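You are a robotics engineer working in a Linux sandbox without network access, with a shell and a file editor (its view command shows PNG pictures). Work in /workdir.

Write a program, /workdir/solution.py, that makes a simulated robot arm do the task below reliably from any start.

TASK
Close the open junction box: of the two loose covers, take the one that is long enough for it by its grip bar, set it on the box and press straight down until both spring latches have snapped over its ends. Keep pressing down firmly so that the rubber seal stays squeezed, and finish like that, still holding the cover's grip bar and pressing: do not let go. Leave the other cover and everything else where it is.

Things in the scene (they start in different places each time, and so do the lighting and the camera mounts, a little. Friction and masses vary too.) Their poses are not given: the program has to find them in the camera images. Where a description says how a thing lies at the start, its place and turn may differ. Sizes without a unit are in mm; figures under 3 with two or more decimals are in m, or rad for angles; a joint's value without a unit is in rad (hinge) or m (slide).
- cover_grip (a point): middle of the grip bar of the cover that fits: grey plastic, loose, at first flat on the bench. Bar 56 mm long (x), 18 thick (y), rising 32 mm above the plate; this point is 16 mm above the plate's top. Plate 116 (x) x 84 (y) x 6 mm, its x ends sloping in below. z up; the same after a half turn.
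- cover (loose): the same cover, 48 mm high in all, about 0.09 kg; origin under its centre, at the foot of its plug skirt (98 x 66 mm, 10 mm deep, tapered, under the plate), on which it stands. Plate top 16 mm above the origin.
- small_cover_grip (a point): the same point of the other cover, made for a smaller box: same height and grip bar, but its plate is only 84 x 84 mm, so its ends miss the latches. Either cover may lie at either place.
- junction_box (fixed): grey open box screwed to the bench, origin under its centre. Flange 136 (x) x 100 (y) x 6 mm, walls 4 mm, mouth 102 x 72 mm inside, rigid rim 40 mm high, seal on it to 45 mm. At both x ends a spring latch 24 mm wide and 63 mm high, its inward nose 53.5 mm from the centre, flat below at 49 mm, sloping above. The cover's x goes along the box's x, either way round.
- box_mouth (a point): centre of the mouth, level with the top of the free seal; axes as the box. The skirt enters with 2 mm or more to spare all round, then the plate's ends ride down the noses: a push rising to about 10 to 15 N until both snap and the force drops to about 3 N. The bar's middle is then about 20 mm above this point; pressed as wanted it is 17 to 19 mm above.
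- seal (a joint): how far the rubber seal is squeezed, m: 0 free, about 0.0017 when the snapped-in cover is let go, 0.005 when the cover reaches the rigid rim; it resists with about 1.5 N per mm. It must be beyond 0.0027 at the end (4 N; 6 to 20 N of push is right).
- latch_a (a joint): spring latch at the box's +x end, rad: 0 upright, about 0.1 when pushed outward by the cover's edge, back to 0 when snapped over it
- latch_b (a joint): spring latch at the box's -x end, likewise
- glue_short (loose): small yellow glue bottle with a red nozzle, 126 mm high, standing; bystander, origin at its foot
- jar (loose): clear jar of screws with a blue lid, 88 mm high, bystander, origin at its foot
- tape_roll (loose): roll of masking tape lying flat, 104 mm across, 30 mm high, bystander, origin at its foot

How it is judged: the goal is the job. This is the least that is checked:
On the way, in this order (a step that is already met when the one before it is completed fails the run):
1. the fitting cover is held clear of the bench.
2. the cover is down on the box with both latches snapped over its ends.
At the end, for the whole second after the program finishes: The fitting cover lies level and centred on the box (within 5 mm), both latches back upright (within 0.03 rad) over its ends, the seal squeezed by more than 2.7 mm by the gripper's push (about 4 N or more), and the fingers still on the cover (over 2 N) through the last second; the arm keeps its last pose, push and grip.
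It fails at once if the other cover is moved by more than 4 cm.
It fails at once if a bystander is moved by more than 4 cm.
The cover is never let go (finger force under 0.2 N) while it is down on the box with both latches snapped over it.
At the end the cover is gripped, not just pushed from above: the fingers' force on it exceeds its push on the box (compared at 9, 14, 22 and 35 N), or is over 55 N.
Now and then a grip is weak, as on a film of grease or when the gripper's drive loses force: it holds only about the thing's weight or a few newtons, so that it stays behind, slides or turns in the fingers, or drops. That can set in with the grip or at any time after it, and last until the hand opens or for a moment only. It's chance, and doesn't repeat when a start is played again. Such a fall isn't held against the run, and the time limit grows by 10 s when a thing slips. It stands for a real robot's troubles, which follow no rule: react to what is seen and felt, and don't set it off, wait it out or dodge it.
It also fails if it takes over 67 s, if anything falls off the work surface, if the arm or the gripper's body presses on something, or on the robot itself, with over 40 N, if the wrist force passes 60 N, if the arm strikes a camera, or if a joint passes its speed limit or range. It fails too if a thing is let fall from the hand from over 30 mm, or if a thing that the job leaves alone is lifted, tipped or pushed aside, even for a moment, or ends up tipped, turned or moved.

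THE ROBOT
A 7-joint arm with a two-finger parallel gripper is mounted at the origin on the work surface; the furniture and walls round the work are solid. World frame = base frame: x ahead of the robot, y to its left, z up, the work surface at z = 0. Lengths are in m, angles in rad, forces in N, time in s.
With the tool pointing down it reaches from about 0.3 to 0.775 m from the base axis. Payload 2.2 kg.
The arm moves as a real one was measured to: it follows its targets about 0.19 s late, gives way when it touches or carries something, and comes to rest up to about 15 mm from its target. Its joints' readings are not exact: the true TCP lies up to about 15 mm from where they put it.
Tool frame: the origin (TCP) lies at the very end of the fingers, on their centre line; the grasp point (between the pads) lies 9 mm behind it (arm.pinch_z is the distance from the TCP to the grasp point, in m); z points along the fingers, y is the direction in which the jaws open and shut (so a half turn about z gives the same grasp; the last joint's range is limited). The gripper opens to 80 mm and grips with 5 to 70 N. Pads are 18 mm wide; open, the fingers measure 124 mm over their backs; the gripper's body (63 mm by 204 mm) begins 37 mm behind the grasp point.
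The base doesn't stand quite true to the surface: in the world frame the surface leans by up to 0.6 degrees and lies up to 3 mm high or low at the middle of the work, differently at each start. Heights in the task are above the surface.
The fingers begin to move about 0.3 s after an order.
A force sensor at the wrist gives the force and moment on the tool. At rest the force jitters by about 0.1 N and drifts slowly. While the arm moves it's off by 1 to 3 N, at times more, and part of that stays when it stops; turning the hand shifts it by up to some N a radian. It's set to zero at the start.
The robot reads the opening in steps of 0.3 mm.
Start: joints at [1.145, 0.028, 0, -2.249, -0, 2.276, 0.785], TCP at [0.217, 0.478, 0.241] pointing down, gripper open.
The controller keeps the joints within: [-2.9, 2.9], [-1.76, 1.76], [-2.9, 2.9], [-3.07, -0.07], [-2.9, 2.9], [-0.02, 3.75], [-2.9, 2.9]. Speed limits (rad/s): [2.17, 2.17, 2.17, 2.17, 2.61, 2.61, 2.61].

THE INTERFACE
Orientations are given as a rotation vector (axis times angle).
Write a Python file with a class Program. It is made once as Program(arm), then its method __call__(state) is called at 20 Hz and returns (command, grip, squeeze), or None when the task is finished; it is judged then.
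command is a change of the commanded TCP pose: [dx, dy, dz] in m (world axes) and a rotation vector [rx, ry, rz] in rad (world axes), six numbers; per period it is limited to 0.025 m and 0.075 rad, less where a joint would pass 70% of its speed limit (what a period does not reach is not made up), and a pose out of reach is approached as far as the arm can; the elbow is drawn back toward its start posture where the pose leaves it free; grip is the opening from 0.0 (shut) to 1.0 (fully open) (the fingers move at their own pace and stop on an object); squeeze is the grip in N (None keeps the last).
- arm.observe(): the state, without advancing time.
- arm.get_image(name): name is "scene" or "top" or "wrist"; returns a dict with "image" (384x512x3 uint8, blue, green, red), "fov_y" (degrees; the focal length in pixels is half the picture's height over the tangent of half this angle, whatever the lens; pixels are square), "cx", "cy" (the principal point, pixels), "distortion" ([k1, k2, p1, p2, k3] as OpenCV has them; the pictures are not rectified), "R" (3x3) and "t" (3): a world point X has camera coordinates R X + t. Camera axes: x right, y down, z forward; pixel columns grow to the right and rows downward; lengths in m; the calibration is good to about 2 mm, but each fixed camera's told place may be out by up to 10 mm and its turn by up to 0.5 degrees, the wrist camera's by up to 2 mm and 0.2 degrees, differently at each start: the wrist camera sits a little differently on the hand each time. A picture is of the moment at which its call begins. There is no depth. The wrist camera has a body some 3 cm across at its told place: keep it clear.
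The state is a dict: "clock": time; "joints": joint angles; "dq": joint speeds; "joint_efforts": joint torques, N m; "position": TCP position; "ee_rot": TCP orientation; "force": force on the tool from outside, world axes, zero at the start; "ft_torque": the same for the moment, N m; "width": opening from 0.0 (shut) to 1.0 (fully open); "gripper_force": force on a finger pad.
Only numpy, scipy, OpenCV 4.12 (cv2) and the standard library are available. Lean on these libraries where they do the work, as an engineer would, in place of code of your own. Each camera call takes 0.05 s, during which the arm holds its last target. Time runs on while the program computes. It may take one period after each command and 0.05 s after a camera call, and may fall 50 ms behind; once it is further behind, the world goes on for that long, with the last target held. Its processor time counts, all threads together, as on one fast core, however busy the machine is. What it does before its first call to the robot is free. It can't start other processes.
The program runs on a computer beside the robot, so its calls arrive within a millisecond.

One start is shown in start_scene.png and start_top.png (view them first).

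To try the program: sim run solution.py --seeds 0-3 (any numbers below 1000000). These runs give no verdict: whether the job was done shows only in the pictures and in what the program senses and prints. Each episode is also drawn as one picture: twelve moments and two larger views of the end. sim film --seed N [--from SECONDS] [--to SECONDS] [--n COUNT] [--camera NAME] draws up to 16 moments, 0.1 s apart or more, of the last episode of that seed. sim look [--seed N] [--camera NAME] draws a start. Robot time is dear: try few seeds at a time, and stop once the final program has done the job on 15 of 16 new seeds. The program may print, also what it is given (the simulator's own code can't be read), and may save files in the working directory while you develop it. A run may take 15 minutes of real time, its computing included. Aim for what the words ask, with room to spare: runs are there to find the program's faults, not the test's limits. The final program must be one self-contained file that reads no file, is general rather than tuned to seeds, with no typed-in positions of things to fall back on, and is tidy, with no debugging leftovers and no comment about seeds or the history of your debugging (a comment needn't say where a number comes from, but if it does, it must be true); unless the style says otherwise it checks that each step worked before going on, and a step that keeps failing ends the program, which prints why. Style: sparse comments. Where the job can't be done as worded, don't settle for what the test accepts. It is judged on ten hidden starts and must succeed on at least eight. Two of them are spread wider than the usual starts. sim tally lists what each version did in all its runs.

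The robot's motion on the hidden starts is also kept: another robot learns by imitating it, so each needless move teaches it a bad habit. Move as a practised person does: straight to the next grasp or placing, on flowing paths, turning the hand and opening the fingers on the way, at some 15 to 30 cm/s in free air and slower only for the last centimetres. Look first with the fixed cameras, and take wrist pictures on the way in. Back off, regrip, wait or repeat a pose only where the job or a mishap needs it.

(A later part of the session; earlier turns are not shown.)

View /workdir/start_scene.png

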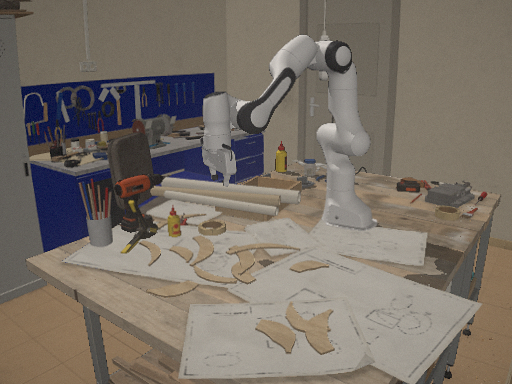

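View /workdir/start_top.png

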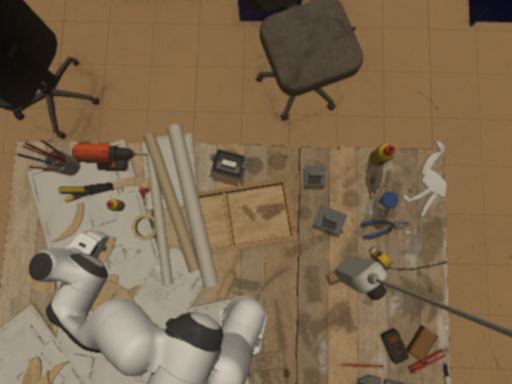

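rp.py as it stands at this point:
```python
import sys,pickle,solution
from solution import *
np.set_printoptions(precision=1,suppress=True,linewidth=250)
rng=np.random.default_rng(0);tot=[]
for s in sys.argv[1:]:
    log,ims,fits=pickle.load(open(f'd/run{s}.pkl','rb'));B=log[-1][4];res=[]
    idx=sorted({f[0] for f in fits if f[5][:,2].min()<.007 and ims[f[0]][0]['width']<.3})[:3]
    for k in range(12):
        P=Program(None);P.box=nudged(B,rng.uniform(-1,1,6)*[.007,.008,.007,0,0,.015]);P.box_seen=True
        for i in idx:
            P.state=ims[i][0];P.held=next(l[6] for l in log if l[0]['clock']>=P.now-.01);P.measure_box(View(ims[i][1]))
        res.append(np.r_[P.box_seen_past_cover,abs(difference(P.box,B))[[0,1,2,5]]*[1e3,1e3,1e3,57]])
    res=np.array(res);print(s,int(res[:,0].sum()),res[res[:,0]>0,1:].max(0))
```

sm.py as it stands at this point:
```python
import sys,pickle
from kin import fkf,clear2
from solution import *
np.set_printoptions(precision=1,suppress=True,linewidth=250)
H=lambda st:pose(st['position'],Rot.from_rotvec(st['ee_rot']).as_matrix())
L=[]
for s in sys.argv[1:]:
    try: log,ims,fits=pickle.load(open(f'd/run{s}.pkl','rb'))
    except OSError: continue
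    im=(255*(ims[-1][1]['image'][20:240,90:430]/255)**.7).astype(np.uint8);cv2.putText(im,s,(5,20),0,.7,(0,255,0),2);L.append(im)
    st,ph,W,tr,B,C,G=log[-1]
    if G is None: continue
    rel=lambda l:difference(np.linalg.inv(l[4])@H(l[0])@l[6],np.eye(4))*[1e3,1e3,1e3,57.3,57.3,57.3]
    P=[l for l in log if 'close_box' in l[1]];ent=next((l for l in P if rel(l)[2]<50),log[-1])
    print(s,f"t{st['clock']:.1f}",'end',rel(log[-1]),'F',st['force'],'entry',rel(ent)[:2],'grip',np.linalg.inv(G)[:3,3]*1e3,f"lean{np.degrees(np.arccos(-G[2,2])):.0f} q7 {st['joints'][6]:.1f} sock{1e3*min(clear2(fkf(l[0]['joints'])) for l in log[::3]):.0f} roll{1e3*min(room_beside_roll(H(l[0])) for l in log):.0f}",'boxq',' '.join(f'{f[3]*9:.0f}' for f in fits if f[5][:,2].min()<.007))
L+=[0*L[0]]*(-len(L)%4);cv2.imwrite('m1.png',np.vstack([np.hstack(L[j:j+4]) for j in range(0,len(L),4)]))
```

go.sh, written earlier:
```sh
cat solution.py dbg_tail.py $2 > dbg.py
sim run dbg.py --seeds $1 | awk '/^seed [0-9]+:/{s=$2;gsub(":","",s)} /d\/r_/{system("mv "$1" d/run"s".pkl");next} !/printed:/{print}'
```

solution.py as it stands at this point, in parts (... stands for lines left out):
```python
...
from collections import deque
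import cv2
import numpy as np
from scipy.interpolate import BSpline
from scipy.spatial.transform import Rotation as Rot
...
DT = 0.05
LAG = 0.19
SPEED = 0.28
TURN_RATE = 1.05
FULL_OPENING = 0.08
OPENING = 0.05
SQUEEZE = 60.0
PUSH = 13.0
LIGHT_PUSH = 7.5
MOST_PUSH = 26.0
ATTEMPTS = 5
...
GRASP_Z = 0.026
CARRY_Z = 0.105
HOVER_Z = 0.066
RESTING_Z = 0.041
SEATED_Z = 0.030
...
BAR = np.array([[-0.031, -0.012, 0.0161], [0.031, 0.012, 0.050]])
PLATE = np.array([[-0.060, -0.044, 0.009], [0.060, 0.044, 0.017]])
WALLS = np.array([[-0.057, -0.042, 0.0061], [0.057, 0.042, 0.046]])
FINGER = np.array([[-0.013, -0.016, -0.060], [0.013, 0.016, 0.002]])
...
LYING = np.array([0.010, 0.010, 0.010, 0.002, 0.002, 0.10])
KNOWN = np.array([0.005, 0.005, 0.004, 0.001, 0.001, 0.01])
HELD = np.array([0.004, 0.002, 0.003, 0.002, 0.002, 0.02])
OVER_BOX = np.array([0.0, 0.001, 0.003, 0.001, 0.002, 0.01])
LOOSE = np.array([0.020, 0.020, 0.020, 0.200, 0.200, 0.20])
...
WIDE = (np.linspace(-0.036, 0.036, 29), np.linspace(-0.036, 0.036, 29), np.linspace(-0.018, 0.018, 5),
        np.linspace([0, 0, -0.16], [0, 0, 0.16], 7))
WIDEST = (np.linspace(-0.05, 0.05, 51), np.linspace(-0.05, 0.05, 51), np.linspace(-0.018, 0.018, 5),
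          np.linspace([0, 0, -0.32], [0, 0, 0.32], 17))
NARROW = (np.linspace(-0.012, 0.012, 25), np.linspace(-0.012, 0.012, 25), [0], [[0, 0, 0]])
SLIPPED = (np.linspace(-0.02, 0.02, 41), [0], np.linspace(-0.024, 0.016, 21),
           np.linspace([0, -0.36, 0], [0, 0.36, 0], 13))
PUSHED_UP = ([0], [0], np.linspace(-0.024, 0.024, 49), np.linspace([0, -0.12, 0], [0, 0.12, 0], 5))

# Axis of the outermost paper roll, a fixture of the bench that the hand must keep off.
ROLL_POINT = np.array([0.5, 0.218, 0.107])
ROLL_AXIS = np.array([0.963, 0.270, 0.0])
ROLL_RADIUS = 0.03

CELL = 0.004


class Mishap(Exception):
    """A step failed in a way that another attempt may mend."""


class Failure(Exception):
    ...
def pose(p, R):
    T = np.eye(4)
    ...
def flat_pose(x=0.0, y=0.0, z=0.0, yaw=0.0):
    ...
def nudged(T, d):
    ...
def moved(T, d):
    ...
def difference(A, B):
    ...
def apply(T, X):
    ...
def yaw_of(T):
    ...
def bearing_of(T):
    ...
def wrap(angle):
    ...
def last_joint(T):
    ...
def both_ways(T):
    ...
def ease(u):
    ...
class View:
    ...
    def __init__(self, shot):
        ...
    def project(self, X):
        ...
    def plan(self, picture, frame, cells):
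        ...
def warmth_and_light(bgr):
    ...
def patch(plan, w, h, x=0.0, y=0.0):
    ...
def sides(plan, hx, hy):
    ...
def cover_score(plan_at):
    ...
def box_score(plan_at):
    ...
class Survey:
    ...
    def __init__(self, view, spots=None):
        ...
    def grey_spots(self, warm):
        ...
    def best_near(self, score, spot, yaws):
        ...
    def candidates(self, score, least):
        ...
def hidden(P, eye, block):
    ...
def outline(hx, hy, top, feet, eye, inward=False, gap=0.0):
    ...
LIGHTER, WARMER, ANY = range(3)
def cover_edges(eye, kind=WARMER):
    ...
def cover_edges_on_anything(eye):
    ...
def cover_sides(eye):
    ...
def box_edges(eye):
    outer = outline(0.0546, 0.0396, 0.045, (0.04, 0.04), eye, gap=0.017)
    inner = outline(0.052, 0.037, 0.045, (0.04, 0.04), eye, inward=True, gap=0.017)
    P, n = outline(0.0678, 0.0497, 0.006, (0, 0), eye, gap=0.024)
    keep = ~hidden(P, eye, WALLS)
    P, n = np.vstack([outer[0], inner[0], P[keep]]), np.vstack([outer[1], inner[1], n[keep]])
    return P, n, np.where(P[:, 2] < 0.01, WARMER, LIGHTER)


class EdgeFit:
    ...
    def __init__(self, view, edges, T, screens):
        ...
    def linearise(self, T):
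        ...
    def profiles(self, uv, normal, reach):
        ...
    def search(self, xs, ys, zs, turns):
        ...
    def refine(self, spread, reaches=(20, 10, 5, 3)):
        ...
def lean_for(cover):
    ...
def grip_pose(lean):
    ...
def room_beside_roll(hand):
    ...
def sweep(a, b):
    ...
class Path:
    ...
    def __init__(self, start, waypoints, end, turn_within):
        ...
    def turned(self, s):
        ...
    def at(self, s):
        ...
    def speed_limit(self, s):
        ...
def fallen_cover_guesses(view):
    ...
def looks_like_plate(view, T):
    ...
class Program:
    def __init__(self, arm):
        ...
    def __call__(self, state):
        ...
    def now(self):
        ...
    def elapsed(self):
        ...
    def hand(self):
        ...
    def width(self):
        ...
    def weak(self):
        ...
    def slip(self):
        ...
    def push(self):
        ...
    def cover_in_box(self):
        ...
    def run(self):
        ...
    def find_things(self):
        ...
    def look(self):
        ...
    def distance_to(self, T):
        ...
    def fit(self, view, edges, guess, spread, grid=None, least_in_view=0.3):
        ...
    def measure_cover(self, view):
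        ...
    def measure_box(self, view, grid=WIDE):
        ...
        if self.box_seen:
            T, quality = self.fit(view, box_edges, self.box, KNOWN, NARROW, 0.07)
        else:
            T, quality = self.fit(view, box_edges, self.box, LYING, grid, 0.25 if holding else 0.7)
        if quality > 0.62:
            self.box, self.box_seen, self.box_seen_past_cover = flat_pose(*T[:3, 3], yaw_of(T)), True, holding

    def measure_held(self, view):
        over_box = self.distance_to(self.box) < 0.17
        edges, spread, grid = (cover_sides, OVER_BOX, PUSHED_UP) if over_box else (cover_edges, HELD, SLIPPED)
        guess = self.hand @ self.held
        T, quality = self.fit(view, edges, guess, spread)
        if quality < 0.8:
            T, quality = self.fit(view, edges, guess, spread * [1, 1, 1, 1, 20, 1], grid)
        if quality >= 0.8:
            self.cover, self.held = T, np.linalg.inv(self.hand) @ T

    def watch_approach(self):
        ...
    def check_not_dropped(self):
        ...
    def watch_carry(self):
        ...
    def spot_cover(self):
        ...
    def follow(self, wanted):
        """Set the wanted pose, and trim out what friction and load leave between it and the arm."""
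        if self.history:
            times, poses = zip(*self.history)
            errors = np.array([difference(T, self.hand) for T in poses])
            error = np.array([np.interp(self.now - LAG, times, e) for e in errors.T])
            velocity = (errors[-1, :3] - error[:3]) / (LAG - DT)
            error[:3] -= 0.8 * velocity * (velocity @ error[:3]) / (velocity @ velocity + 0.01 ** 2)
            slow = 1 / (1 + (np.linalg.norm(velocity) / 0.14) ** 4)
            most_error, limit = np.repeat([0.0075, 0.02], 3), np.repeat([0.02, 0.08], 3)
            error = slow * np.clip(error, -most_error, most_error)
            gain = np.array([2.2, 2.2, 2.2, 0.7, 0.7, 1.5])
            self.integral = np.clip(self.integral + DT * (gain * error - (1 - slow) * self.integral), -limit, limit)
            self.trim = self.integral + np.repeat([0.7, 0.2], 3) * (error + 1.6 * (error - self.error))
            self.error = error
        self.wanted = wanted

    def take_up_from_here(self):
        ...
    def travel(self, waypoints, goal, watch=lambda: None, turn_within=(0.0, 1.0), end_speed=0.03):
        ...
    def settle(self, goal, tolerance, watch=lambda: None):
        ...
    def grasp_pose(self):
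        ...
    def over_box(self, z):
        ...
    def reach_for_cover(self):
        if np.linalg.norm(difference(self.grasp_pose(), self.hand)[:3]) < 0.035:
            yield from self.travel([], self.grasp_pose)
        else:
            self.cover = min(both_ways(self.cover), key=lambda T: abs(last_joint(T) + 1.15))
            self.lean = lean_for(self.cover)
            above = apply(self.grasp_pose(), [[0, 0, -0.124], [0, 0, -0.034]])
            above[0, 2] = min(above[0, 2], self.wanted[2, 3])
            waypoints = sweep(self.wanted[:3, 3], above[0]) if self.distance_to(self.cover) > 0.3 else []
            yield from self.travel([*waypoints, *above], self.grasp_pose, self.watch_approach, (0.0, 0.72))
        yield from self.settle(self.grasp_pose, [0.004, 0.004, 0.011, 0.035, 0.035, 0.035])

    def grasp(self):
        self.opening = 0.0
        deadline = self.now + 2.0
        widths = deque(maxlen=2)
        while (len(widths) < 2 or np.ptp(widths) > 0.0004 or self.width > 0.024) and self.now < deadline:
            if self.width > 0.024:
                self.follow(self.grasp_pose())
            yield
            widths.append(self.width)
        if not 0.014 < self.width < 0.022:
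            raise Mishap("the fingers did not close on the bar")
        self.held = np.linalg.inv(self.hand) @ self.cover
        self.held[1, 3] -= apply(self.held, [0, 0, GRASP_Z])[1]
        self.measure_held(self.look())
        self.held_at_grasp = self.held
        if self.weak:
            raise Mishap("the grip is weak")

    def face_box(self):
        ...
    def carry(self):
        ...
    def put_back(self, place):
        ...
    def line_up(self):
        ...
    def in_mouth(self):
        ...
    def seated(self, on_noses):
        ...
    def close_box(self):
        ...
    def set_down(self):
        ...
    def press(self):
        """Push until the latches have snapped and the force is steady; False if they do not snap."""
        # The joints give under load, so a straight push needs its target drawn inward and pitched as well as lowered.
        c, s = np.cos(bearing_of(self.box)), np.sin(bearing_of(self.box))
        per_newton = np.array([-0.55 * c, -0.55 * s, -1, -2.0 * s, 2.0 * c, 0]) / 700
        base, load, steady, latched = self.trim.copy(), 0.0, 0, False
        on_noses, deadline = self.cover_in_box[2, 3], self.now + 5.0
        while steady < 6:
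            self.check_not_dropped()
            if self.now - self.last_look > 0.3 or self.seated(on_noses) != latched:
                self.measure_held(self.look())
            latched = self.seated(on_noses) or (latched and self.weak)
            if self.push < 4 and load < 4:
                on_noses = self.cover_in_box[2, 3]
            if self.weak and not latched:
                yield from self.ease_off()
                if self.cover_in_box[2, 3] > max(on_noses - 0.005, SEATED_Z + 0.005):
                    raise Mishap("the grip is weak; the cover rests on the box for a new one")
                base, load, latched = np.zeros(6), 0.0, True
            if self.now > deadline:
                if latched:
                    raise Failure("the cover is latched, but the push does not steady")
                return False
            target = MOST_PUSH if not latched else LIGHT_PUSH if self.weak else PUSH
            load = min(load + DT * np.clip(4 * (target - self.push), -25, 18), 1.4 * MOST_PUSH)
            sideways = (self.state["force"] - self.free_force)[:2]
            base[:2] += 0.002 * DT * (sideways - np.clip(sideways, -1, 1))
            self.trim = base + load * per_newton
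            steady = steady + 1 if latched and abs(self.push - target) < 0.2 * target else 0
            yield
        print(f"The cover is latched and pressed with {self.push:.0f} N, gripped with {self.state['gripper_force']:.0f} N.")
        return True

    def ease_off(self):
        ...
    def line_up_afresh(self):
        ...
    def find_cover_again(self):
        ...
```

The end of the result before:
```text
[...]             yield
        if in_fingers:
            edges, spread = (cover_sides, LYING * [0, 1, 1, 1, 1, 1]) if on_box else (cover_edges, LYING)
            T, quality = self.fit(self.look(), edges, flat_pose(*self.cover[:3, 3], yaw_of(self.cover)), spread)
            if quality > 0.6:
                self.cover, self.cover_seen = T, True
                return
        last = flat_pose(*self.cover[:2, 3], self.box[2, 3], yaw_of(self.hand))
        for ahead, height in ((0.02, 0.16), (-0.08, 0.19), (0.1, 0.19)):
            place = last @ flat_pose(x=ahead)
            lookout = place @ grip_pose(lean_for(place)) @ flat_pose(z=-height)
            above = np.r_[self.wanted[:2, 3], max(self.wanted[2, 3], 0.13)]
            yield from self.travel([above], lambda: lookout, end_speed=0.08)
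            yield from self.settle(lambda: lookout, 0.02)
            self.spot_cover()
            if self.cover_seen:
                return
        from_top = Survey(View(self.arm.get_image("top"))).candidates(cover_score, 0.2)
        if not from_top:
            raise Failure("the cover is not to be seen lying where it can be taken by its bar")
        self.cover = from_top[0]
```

```bash
cd /workdir; S="0 1 2 3 4 6 7 8 10 11 12 13 14 15 22"; python3 rp.py $S > a.txt; python3 - <<'E'
s=open('solution.py').read()
def rep(a,b):
    global s
    assert s.count(a)==1,a
    s=s.replace(a,b)
rep("np.where(P[:, 2] < 0.01, WARMER, LIGHTER)","np.where(P[:, 2] < 0.01, ANY, LIGHTER)")
rep("last_joint(T) + 1.15","last_joint(T) + 0.85")
rep('''    def measure_held(self, view):
''','''    def measure_held(self, view):
        """Update the cover's pose in the hand; False if its edges are not seen."""
''')
rep('''            self.cover, self.held = T, np.linalg.inv(self.hand) @ T
''','''            self.cover, self.held = T, np.linalg.inv(self.hand) @ T
        return quality >= 0.8
''')
rep("base, load, steady, latched = self.trim.copy(), 0.0, 0, False","base, load, steady, latched, sure = self.trim.copy(), 0.0, 0, False, False")
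rep('''                self.measure_held(self.look())
            latched = self.seated(on_noses) or (latched and self.weak)
''','''                # Fingers sliding down the bar feel like the snap; a picture or a hard push tells them apart.
                sure = self.measure_held(self.look()) or latched or self.push > 0.85 * MOST_PUSH
            latched = (sure and self.seated(on_noses)) or (latched and self.weak)
''')
rep('''print(f"The cover is latched and pressed with {self.push:.0f} N, gripped with {self.state['gripper_force']:.0f} N.")''','''print(f"The cover is latched: push {self.push:.0f} N, grip {self.state['gripper_force']:.0f} N, "
              f"{1000 * (on_noses - self.cover_in_box[2, 3]):.0f} mm down from where it met the noses.")''')
rep("CELL = 0.004","CELL = 0.004  # side of one cell of a plan view")
rep("            error[:3] -= 0.8 *","            # Error along the path is mostly lag, and mends itself.\n            error[:3] -= 0.8 *")
open('solution.py','w').write(s)
E
python3 rp.py $S | paste a.txt -
```

```text
0 12 [0.2 1.1 0.5 0.2]	0 12 [0.2 1.1 0.5 0.2]
1 12 [0.3 1.3 0.2 0.2]	1 12 [0.3 1.3 0.2 0.2]
2 12 [0.2 1.3 0.3 0.2]	2 12 [0.2 1.3 0.3 0.2]
3 12 [0.9 1.2 2.  0.4]	3 12 [1.6 2.  2.5 0.9]
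4 12 [0.3 0.9 1.1 0.3]	4 12 [0.4 0.9 1.  0.3]
6 12 [0.2 0.6 0.3 0.2]	6 12 [0.2 0.6 0.3 0.2]
7 12 [0.9 2.5 0.5 0.5]	7 12 [0.7 1.  0.6 0.3]
8 12 [0.4 0.3 0.4 0.2]	8 12 [0.4 0.3 0.4 0.3]
10 12 [1.  1.9 3.3 0.3]	10 12 [1.  1.8 3.3 0.3]
11 12 [0.9 1.2 0.2 0.3]	11 12 [0.9 1.3 0.2 0.3]
12 12 [0.6 1.4 1.6 0.2]	12 12 [0.5 1.3 1.6 0.1]
13 12 [0.5 1.2 0.3 0.2]	13 12 [0.5 1.1 0.3 0.1]
14 12 [0.9 0.8 2.7 0.3]	14 12 [0.8 0.7 2.2 0.4]
15 12 [0.4 0.8 0.4 0.1]	15 12 [0.4 0.8 0.5 0.1]
22 12 [0.2 0.4 0.8 0.2]	22 12 [0.2 0.4 0.8 0.2]
```

```bash
cd /workdir; sim run solution.py --seeds 1000-1007 | grep -v -e printed: -e drawn; sim run solution.py --seeds 1008-1015 | grep -v -e printed: -e drawn; sim tally | tail -2; cat > ends.py <<'E'
import cv2,glob,numpy as np,sys
a=int(sys.argv[1]);L=[]
for s in range(a,a+16):
    im=cv2.resize(cv2.imread(sorted(glob.glob(f'pics/film_*_{s}.png'))[-1])[675:],(800,300),interpolation=cv2.INTER_AREA)
    im=np.hstack([im[:,70:330],im[:,500:780]]);cv2.putText(im,str(s),(5,25),0,.7,(0,255,0),2);L.append(im)
L+=[0*L[0]]*2
cv2.imwrite('m0.png',np.vstack([np.hstack(L[j:j+3]) for j in range(0,18,3)]))
E
python3 ends.py 1000
```

View /workdir/m0.png

```text
seed 1000: ran (11.5 s, 0.2 s of it while the program computed)
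  peaks (forces smoothed over 0.04 s; joint_speed as a share of its limit): {'wrist_N': 17.8, 'joint_speed': 0.34}
    The cover is latched: push 14 N, grip 60 N, 10 mm down from where it met the noses.
seed 1001: ran (15.19 s, 0.29 s of it while the program computed)
  peaks (forces smoothed over 0.04 s; joint_speed as a share of its limit): {'wrist_N': 22.55, 'joint_speed': 0.26}
    The cover is latched: push 14 N, grip 60 N, 11 mm down from where it met the noses.
seed 1002: ran (11.8 s, 0.15 s of it while the program computed)
  peaks (forces smoothed over 0.04 s; joint_speed as a share of its limit): {'wrist_N': 18.9, 'joint_speed': 0.35}
    The cover is latched: push 12 N, grip 60 N, 11 mm down from where it met the noses.
seed 1003: ran (11.03 s, 0.18 s of it while the program computed)
  peaks (forces smoothed over 0.04 s; joint_speed as a share of its limit): {'wrist_N': 17.54, 'joint_speed': 0.29}
    The cover is latched: push 14 N, grip 60 N, 11 mm down from where it met the noses.
seed 1004: ran (11.27 s, 0.17 s of it while the program computed)
  peaks (forces smoothed over 0.04 s; joint_speed as a share of its limit): {'wrist_N': 20.36, 'joint_speed': 0.31}
    The cover is latched: push 14 N, grip 60 N, 10 mm down from where it met the noses.
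seed 1005: ran (14.32 s, 0.17 s of it while the program computed)
  peaks (forces smoothed over 0.04 s; joint_speed as a share of its limit): {'wrist_N': 19.54, 'joint_speed': 0.47}
    At 6.0 s: the grip gave way in the lift.
    The cover is latched: push 14 N, grip 60 N, 10 mm down from where it met the noses.
seed 1006: ran (12.37 s, 0.17 s of it while the program computed)
  peaks (forces smoothed over 0.04 s; joint_speed as a share of its limit): {'wrist_N': 21.56, 'joint_speed': 0.24}
    The cover is latched: push 13 N, grip 60 N, 10 mm down from where it met the noses.
seed 1007: ran (11.52 s, 0.12 s of it while the program computed)
  peaks (forces smoothed over 0.04 s; joint_speed as a share of its limit): {'wrist_N': 20.54, 'joint_speed': 0.3}
    The cover is latched: push 14 N, grip 60 N, 11 mm down from where it met the noses.
8 run
seed 1008: ran (12.62 s, 0.12 s of it while the program computed)
  peaks (forces smoothed over 0.04 s; joint_speed as a share of its limit): {'wrist_N': 12.46, 'joint_speed': 0.46}
    The cover is latched: push 12 N, grip 60 N, 9 mm down from where it met the noses.
seed 1009: ran (11.64 s, 0.14 s of it while the program computed)
  peaks (forces smoothed over 0.04 s; joint_speed as a share of its limit): {'wrist_N': 19.73, 'joint_speed': 0.42}
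    The cover is latched: push 15 N, grip 60 N, 11 mm down from where it met the noses.
seed 1010: ran (11.37 s, 0.12 s of it while the program computed)
  peaks (forces smoothed over 0.04 s; joint_speed as a share of its limit): {'wrist_N': 15.62, 'joint_speed': 0.35}
    The cover is latched: push 13 N, grip 60 N, 11 mm down from where it met the noses.
seed 1011: ran (14.16 s, 0.21 s of it while the program computed)
  peaks (forces smoothed over 0.04 s; joint_speed as a share of its limit): {'wrist_N': 21.83, 'joint_speed': 0.48}
    The cover is latched: push 13 N, grip 60 N, 10 mm down from where it met the noses.
seed 1012: ran (13.19 s, 0.19 s of it while the program computed)
  peaks (forces smoothed over 0.04 s; joint_speed as a share of its limit): {'wrist_N': 11.58, 'joint_speed': 0.54}
    The cover is latched: push 11 N, grip 60 N, 8 mm down from where it met the noses.
seed 1013: ran (12.47 s, 0.22 s of it while the program computed)
  peaks (forces smoothed over 0.04 s; joint_speed as a share of its limit): {'wrist_N': 20.29, 'joint_speed': 0.26}
    The cover is latched: push 13 N, grip 60 N, 10 mm down from where it met the noses.
seed 1014: ran (13.53 s, 0.18 s of it while the program computed)
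  peaks (forces smoothed over 0.04 s; joint_speed as a share of its limit): {'wrist_N': 12.42, 'joint_speed': 0.5}
    The cover is latched: push 12 N, grip 60 N, 8 mm down from where it met the noses.
seed 1015: ran (11.57 s, 0.12 s of it while the program computed)
  peaks (forces smoothed over 0.04 s; joint_speed as a share of its limit): {'wrist_N': 19.43, 'joint_speed': 0.27}
    The cover is latched: push 14 N, grip 60 N, 10 mm down from where it met the noses.
8 run
version 18, dbg.py: 2 runs, on seeds 8,22; peak wrist force 17 N, highest fall 0 mm, largest shift of a thing to be left alone 0 mm
version 19, solution.py as it stands: 16 runs, on seeds 1000-1015; peak wrist force 23 N, highest fall 0 mm, largest shift of a thing to be left alone 0 mm
```

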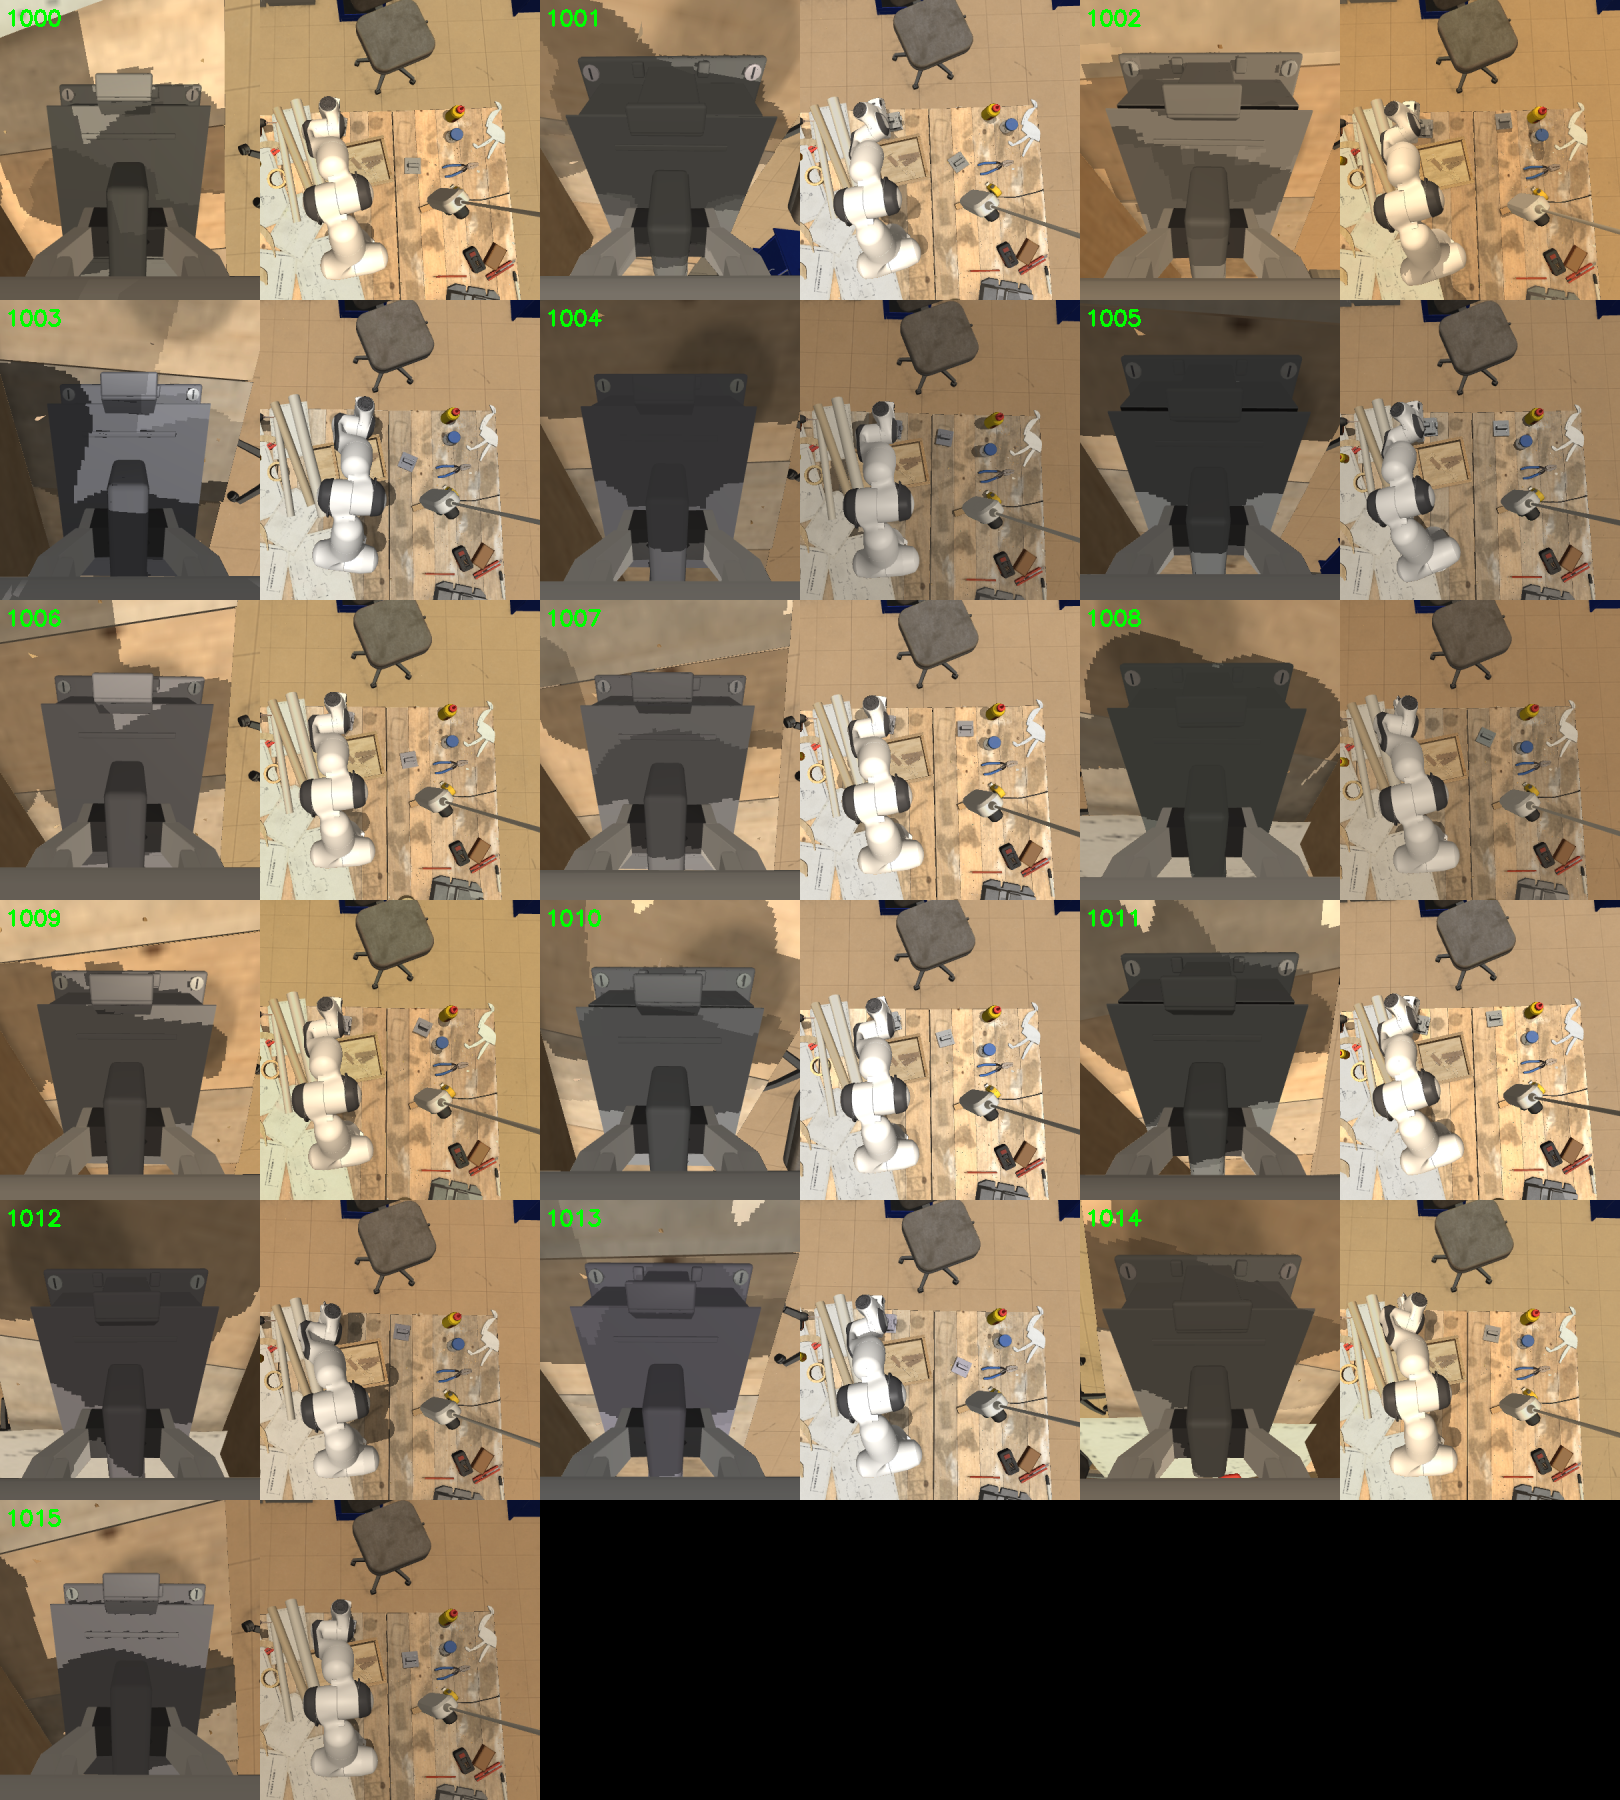

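```bash
cd /workdir; sh go.sh 1012 | grep -v drawn; sh go.sh 1001| grep -v drawn; python3 sm.py 1012 1001; python3 an.py 1012 l 10.2 13 2 | cut -c1-130; sim film --seed 1011 --from 4 --to 13 --n 16 --camera wrist; cp $(ls -t pics/part* | head -1) m0.png
```

View /workdir/m0.png

```text
seed 1012: ran (13.12 s, 0.12 s of it while the program computed)
  peaks (forces smoothed over 0.04 s; joint_speed as a share of its limit): {'wrist_N': 11.15, 'joint_speed': 0.54}
    The cover is latched: push 12 N, grip 60 N, 8 mm down from where it met the noses.
    0.0 reach_for_cover/travel | 4.6 grasp | 5.3 carry | 9.6 close_box/set_down | 10.5 close_box/press | 11.8 
1 run
seed 1001: ran (12.87 s, 0.12 s of it while the program computed)
  peaks (forces smoothed over 0.04 s; joint_speed as a share of its limit): {'wrist_N': 18.35, 'joint_speed': 0.26}
    The cover is latched: push 12 N, grip 60 N, 10 mm down from where it met the noses.
    0.0 reach_for_cover/travel | 5.3 grasp | 6.0 carry | 9.0 carry/line_up/settle | 9.2 close_box/set_down | 10.0 close_box/press | 11.6 
1 run
1012 t11.8 end [ 0.9 -0.3 31.1 -0.9  0.3  0. ] F [ 0.3  2.1 11.1] entry [ 0.7 -0.3] grip [-1.1 -1.8 25.6] lean12 q7 2.1 sock21 roll56 boxq 4 8 7 6 6 7 9 9
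1001 t11.6 end [ 2.9  0.6 32.7  0.9  1.4 -0.4] F [-0.8  0.9 10. ] entry [-0.8 -0. ] grip [-2.2  1.2 29.9] lean21 q7 -0.5 sock31 roll94 boxq 8 1 9 9 9 9 9
10.32 close_box/se err [-1.2 -0.8  9.6] rel [ 0.5 -0.1 45.6] [-0.6  0.2 -0.5] F [-0.6  1.6  0.1] M [-1.3 -0.7  0.1] w17.6 g60
10.43 close_box/se err [-0.6  1.3 10.7] rel [-1.4  0.9 42.7] [-0.5  0.3 -0.4] F [-0.3  1.9  0.1] M [-0.7 -0.7  0.1] w17.6 g60
10.57 close_box/pr err [0.2 3.2 6.4] rel [-3.1  2.2 38.4] [-0.3  0.4 -0.4] F [-1.3  1.6  4.7] M [0.7 1.5 0.6] w17.6 g60
10.68 close_box/pr err [0.6 2.8 6.2] rel [-2.7  2.4 38.2] [-0.3  0.4 -0.5] F [-1.7  2.7  5.1] M [2.2 2.3 0.5] w17.6 g60
10.78 close_box/pr err [0.5 2.8 6. ] rel [-2.8  2.4 38.1] [-0.3  0.5 -0.5] F [-0.4  2.8  5.7] M [ 2.8 -0.1 -0.1] w17.6 g60
10.93 close_box/pr err [0.4 2.8 5.7] rel [-2.8  2.3 37.8] [-0.3  0.6 -0.4] F [-0.4  2.9  6.7] M [ 3.5  0.1 -0.2] w17.6 g60
11.03 close_box/pr err [0.3 2.8 5.4] rel [-2.8  2.2 37.5] [-0.3  0.6 -0.3] F [0.3 2.7 7.6] M [ 3.8 -0.8 -0.3] w17.6 g60
11.12 close_box/pr err [-0.6  1.6  2.7] rel [-1.8  1.  34.6] [-0.6  0.5 -0.2] F [ 0.4 -1.7  4.8] M [-4.9 -2.6  0.2] w17.6 g60
11.32 close_box/pr err [-1.1 -1.2 -1. ] rel [ 0.9  0.  31.3] [-0.8  0.3 -0.1] F [-1.2  1.6  8.7] M [-1.1 -1.1 -0.4] w17.6 g60
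11.43 close_box/pr err [-1.1 -1.2 -1.1] rel [ 0.9 -0.  31.2] [-0.8  0.3 -0. ] F [-1.6  1.3  9.5] M [-0.8 -0.1 -0.4] w17.6 g60
11.53 close_box/pr err [-1.2 -1.2 -1.2] rel [ 0.9 -0.1 31.2] [-0.8  0.3 -0. ] F [-1.6  1.7 10.4] M [-0.4 -0.9 -0.5] w17.6 g60
11.68 close_box/pr err [-1.3 -1.2 -1.3] rel [ 0.9 -0.2 31.2] [-0.8  0.3 -0. ] F [-0.5  1.9 10.4] M [ 0.1 -3.2 -0.9] w17.6 g60
11.78 close_box/pr err [-1.3 -1.2 -1.3] rel [ 0.9 -0.3 31.1] [-0.8  0.3  0. ] F [ 0.1  1.8 10.8] M [ 0.3 -4.2 -1.1] w17.6 g60
picture: /workdir/pics/part_2_1011.png
```

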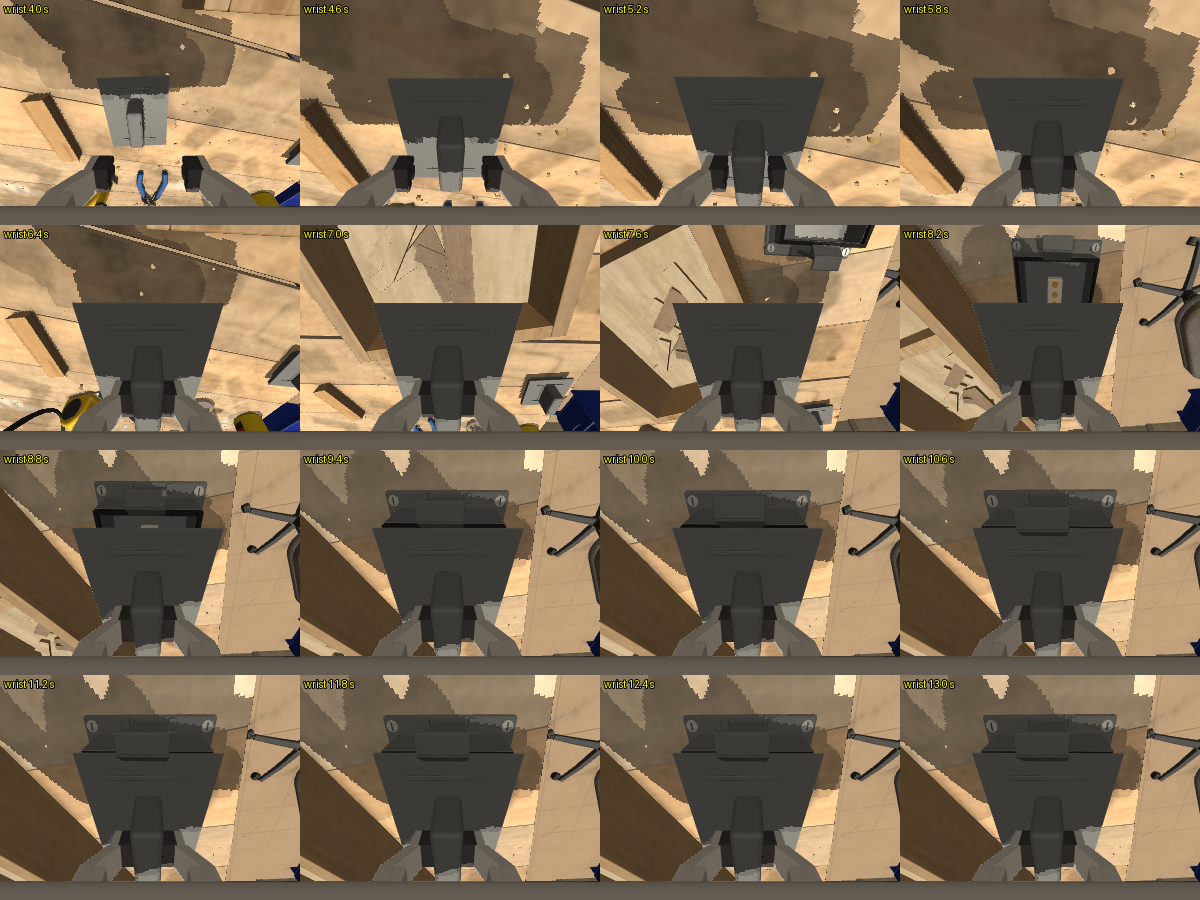

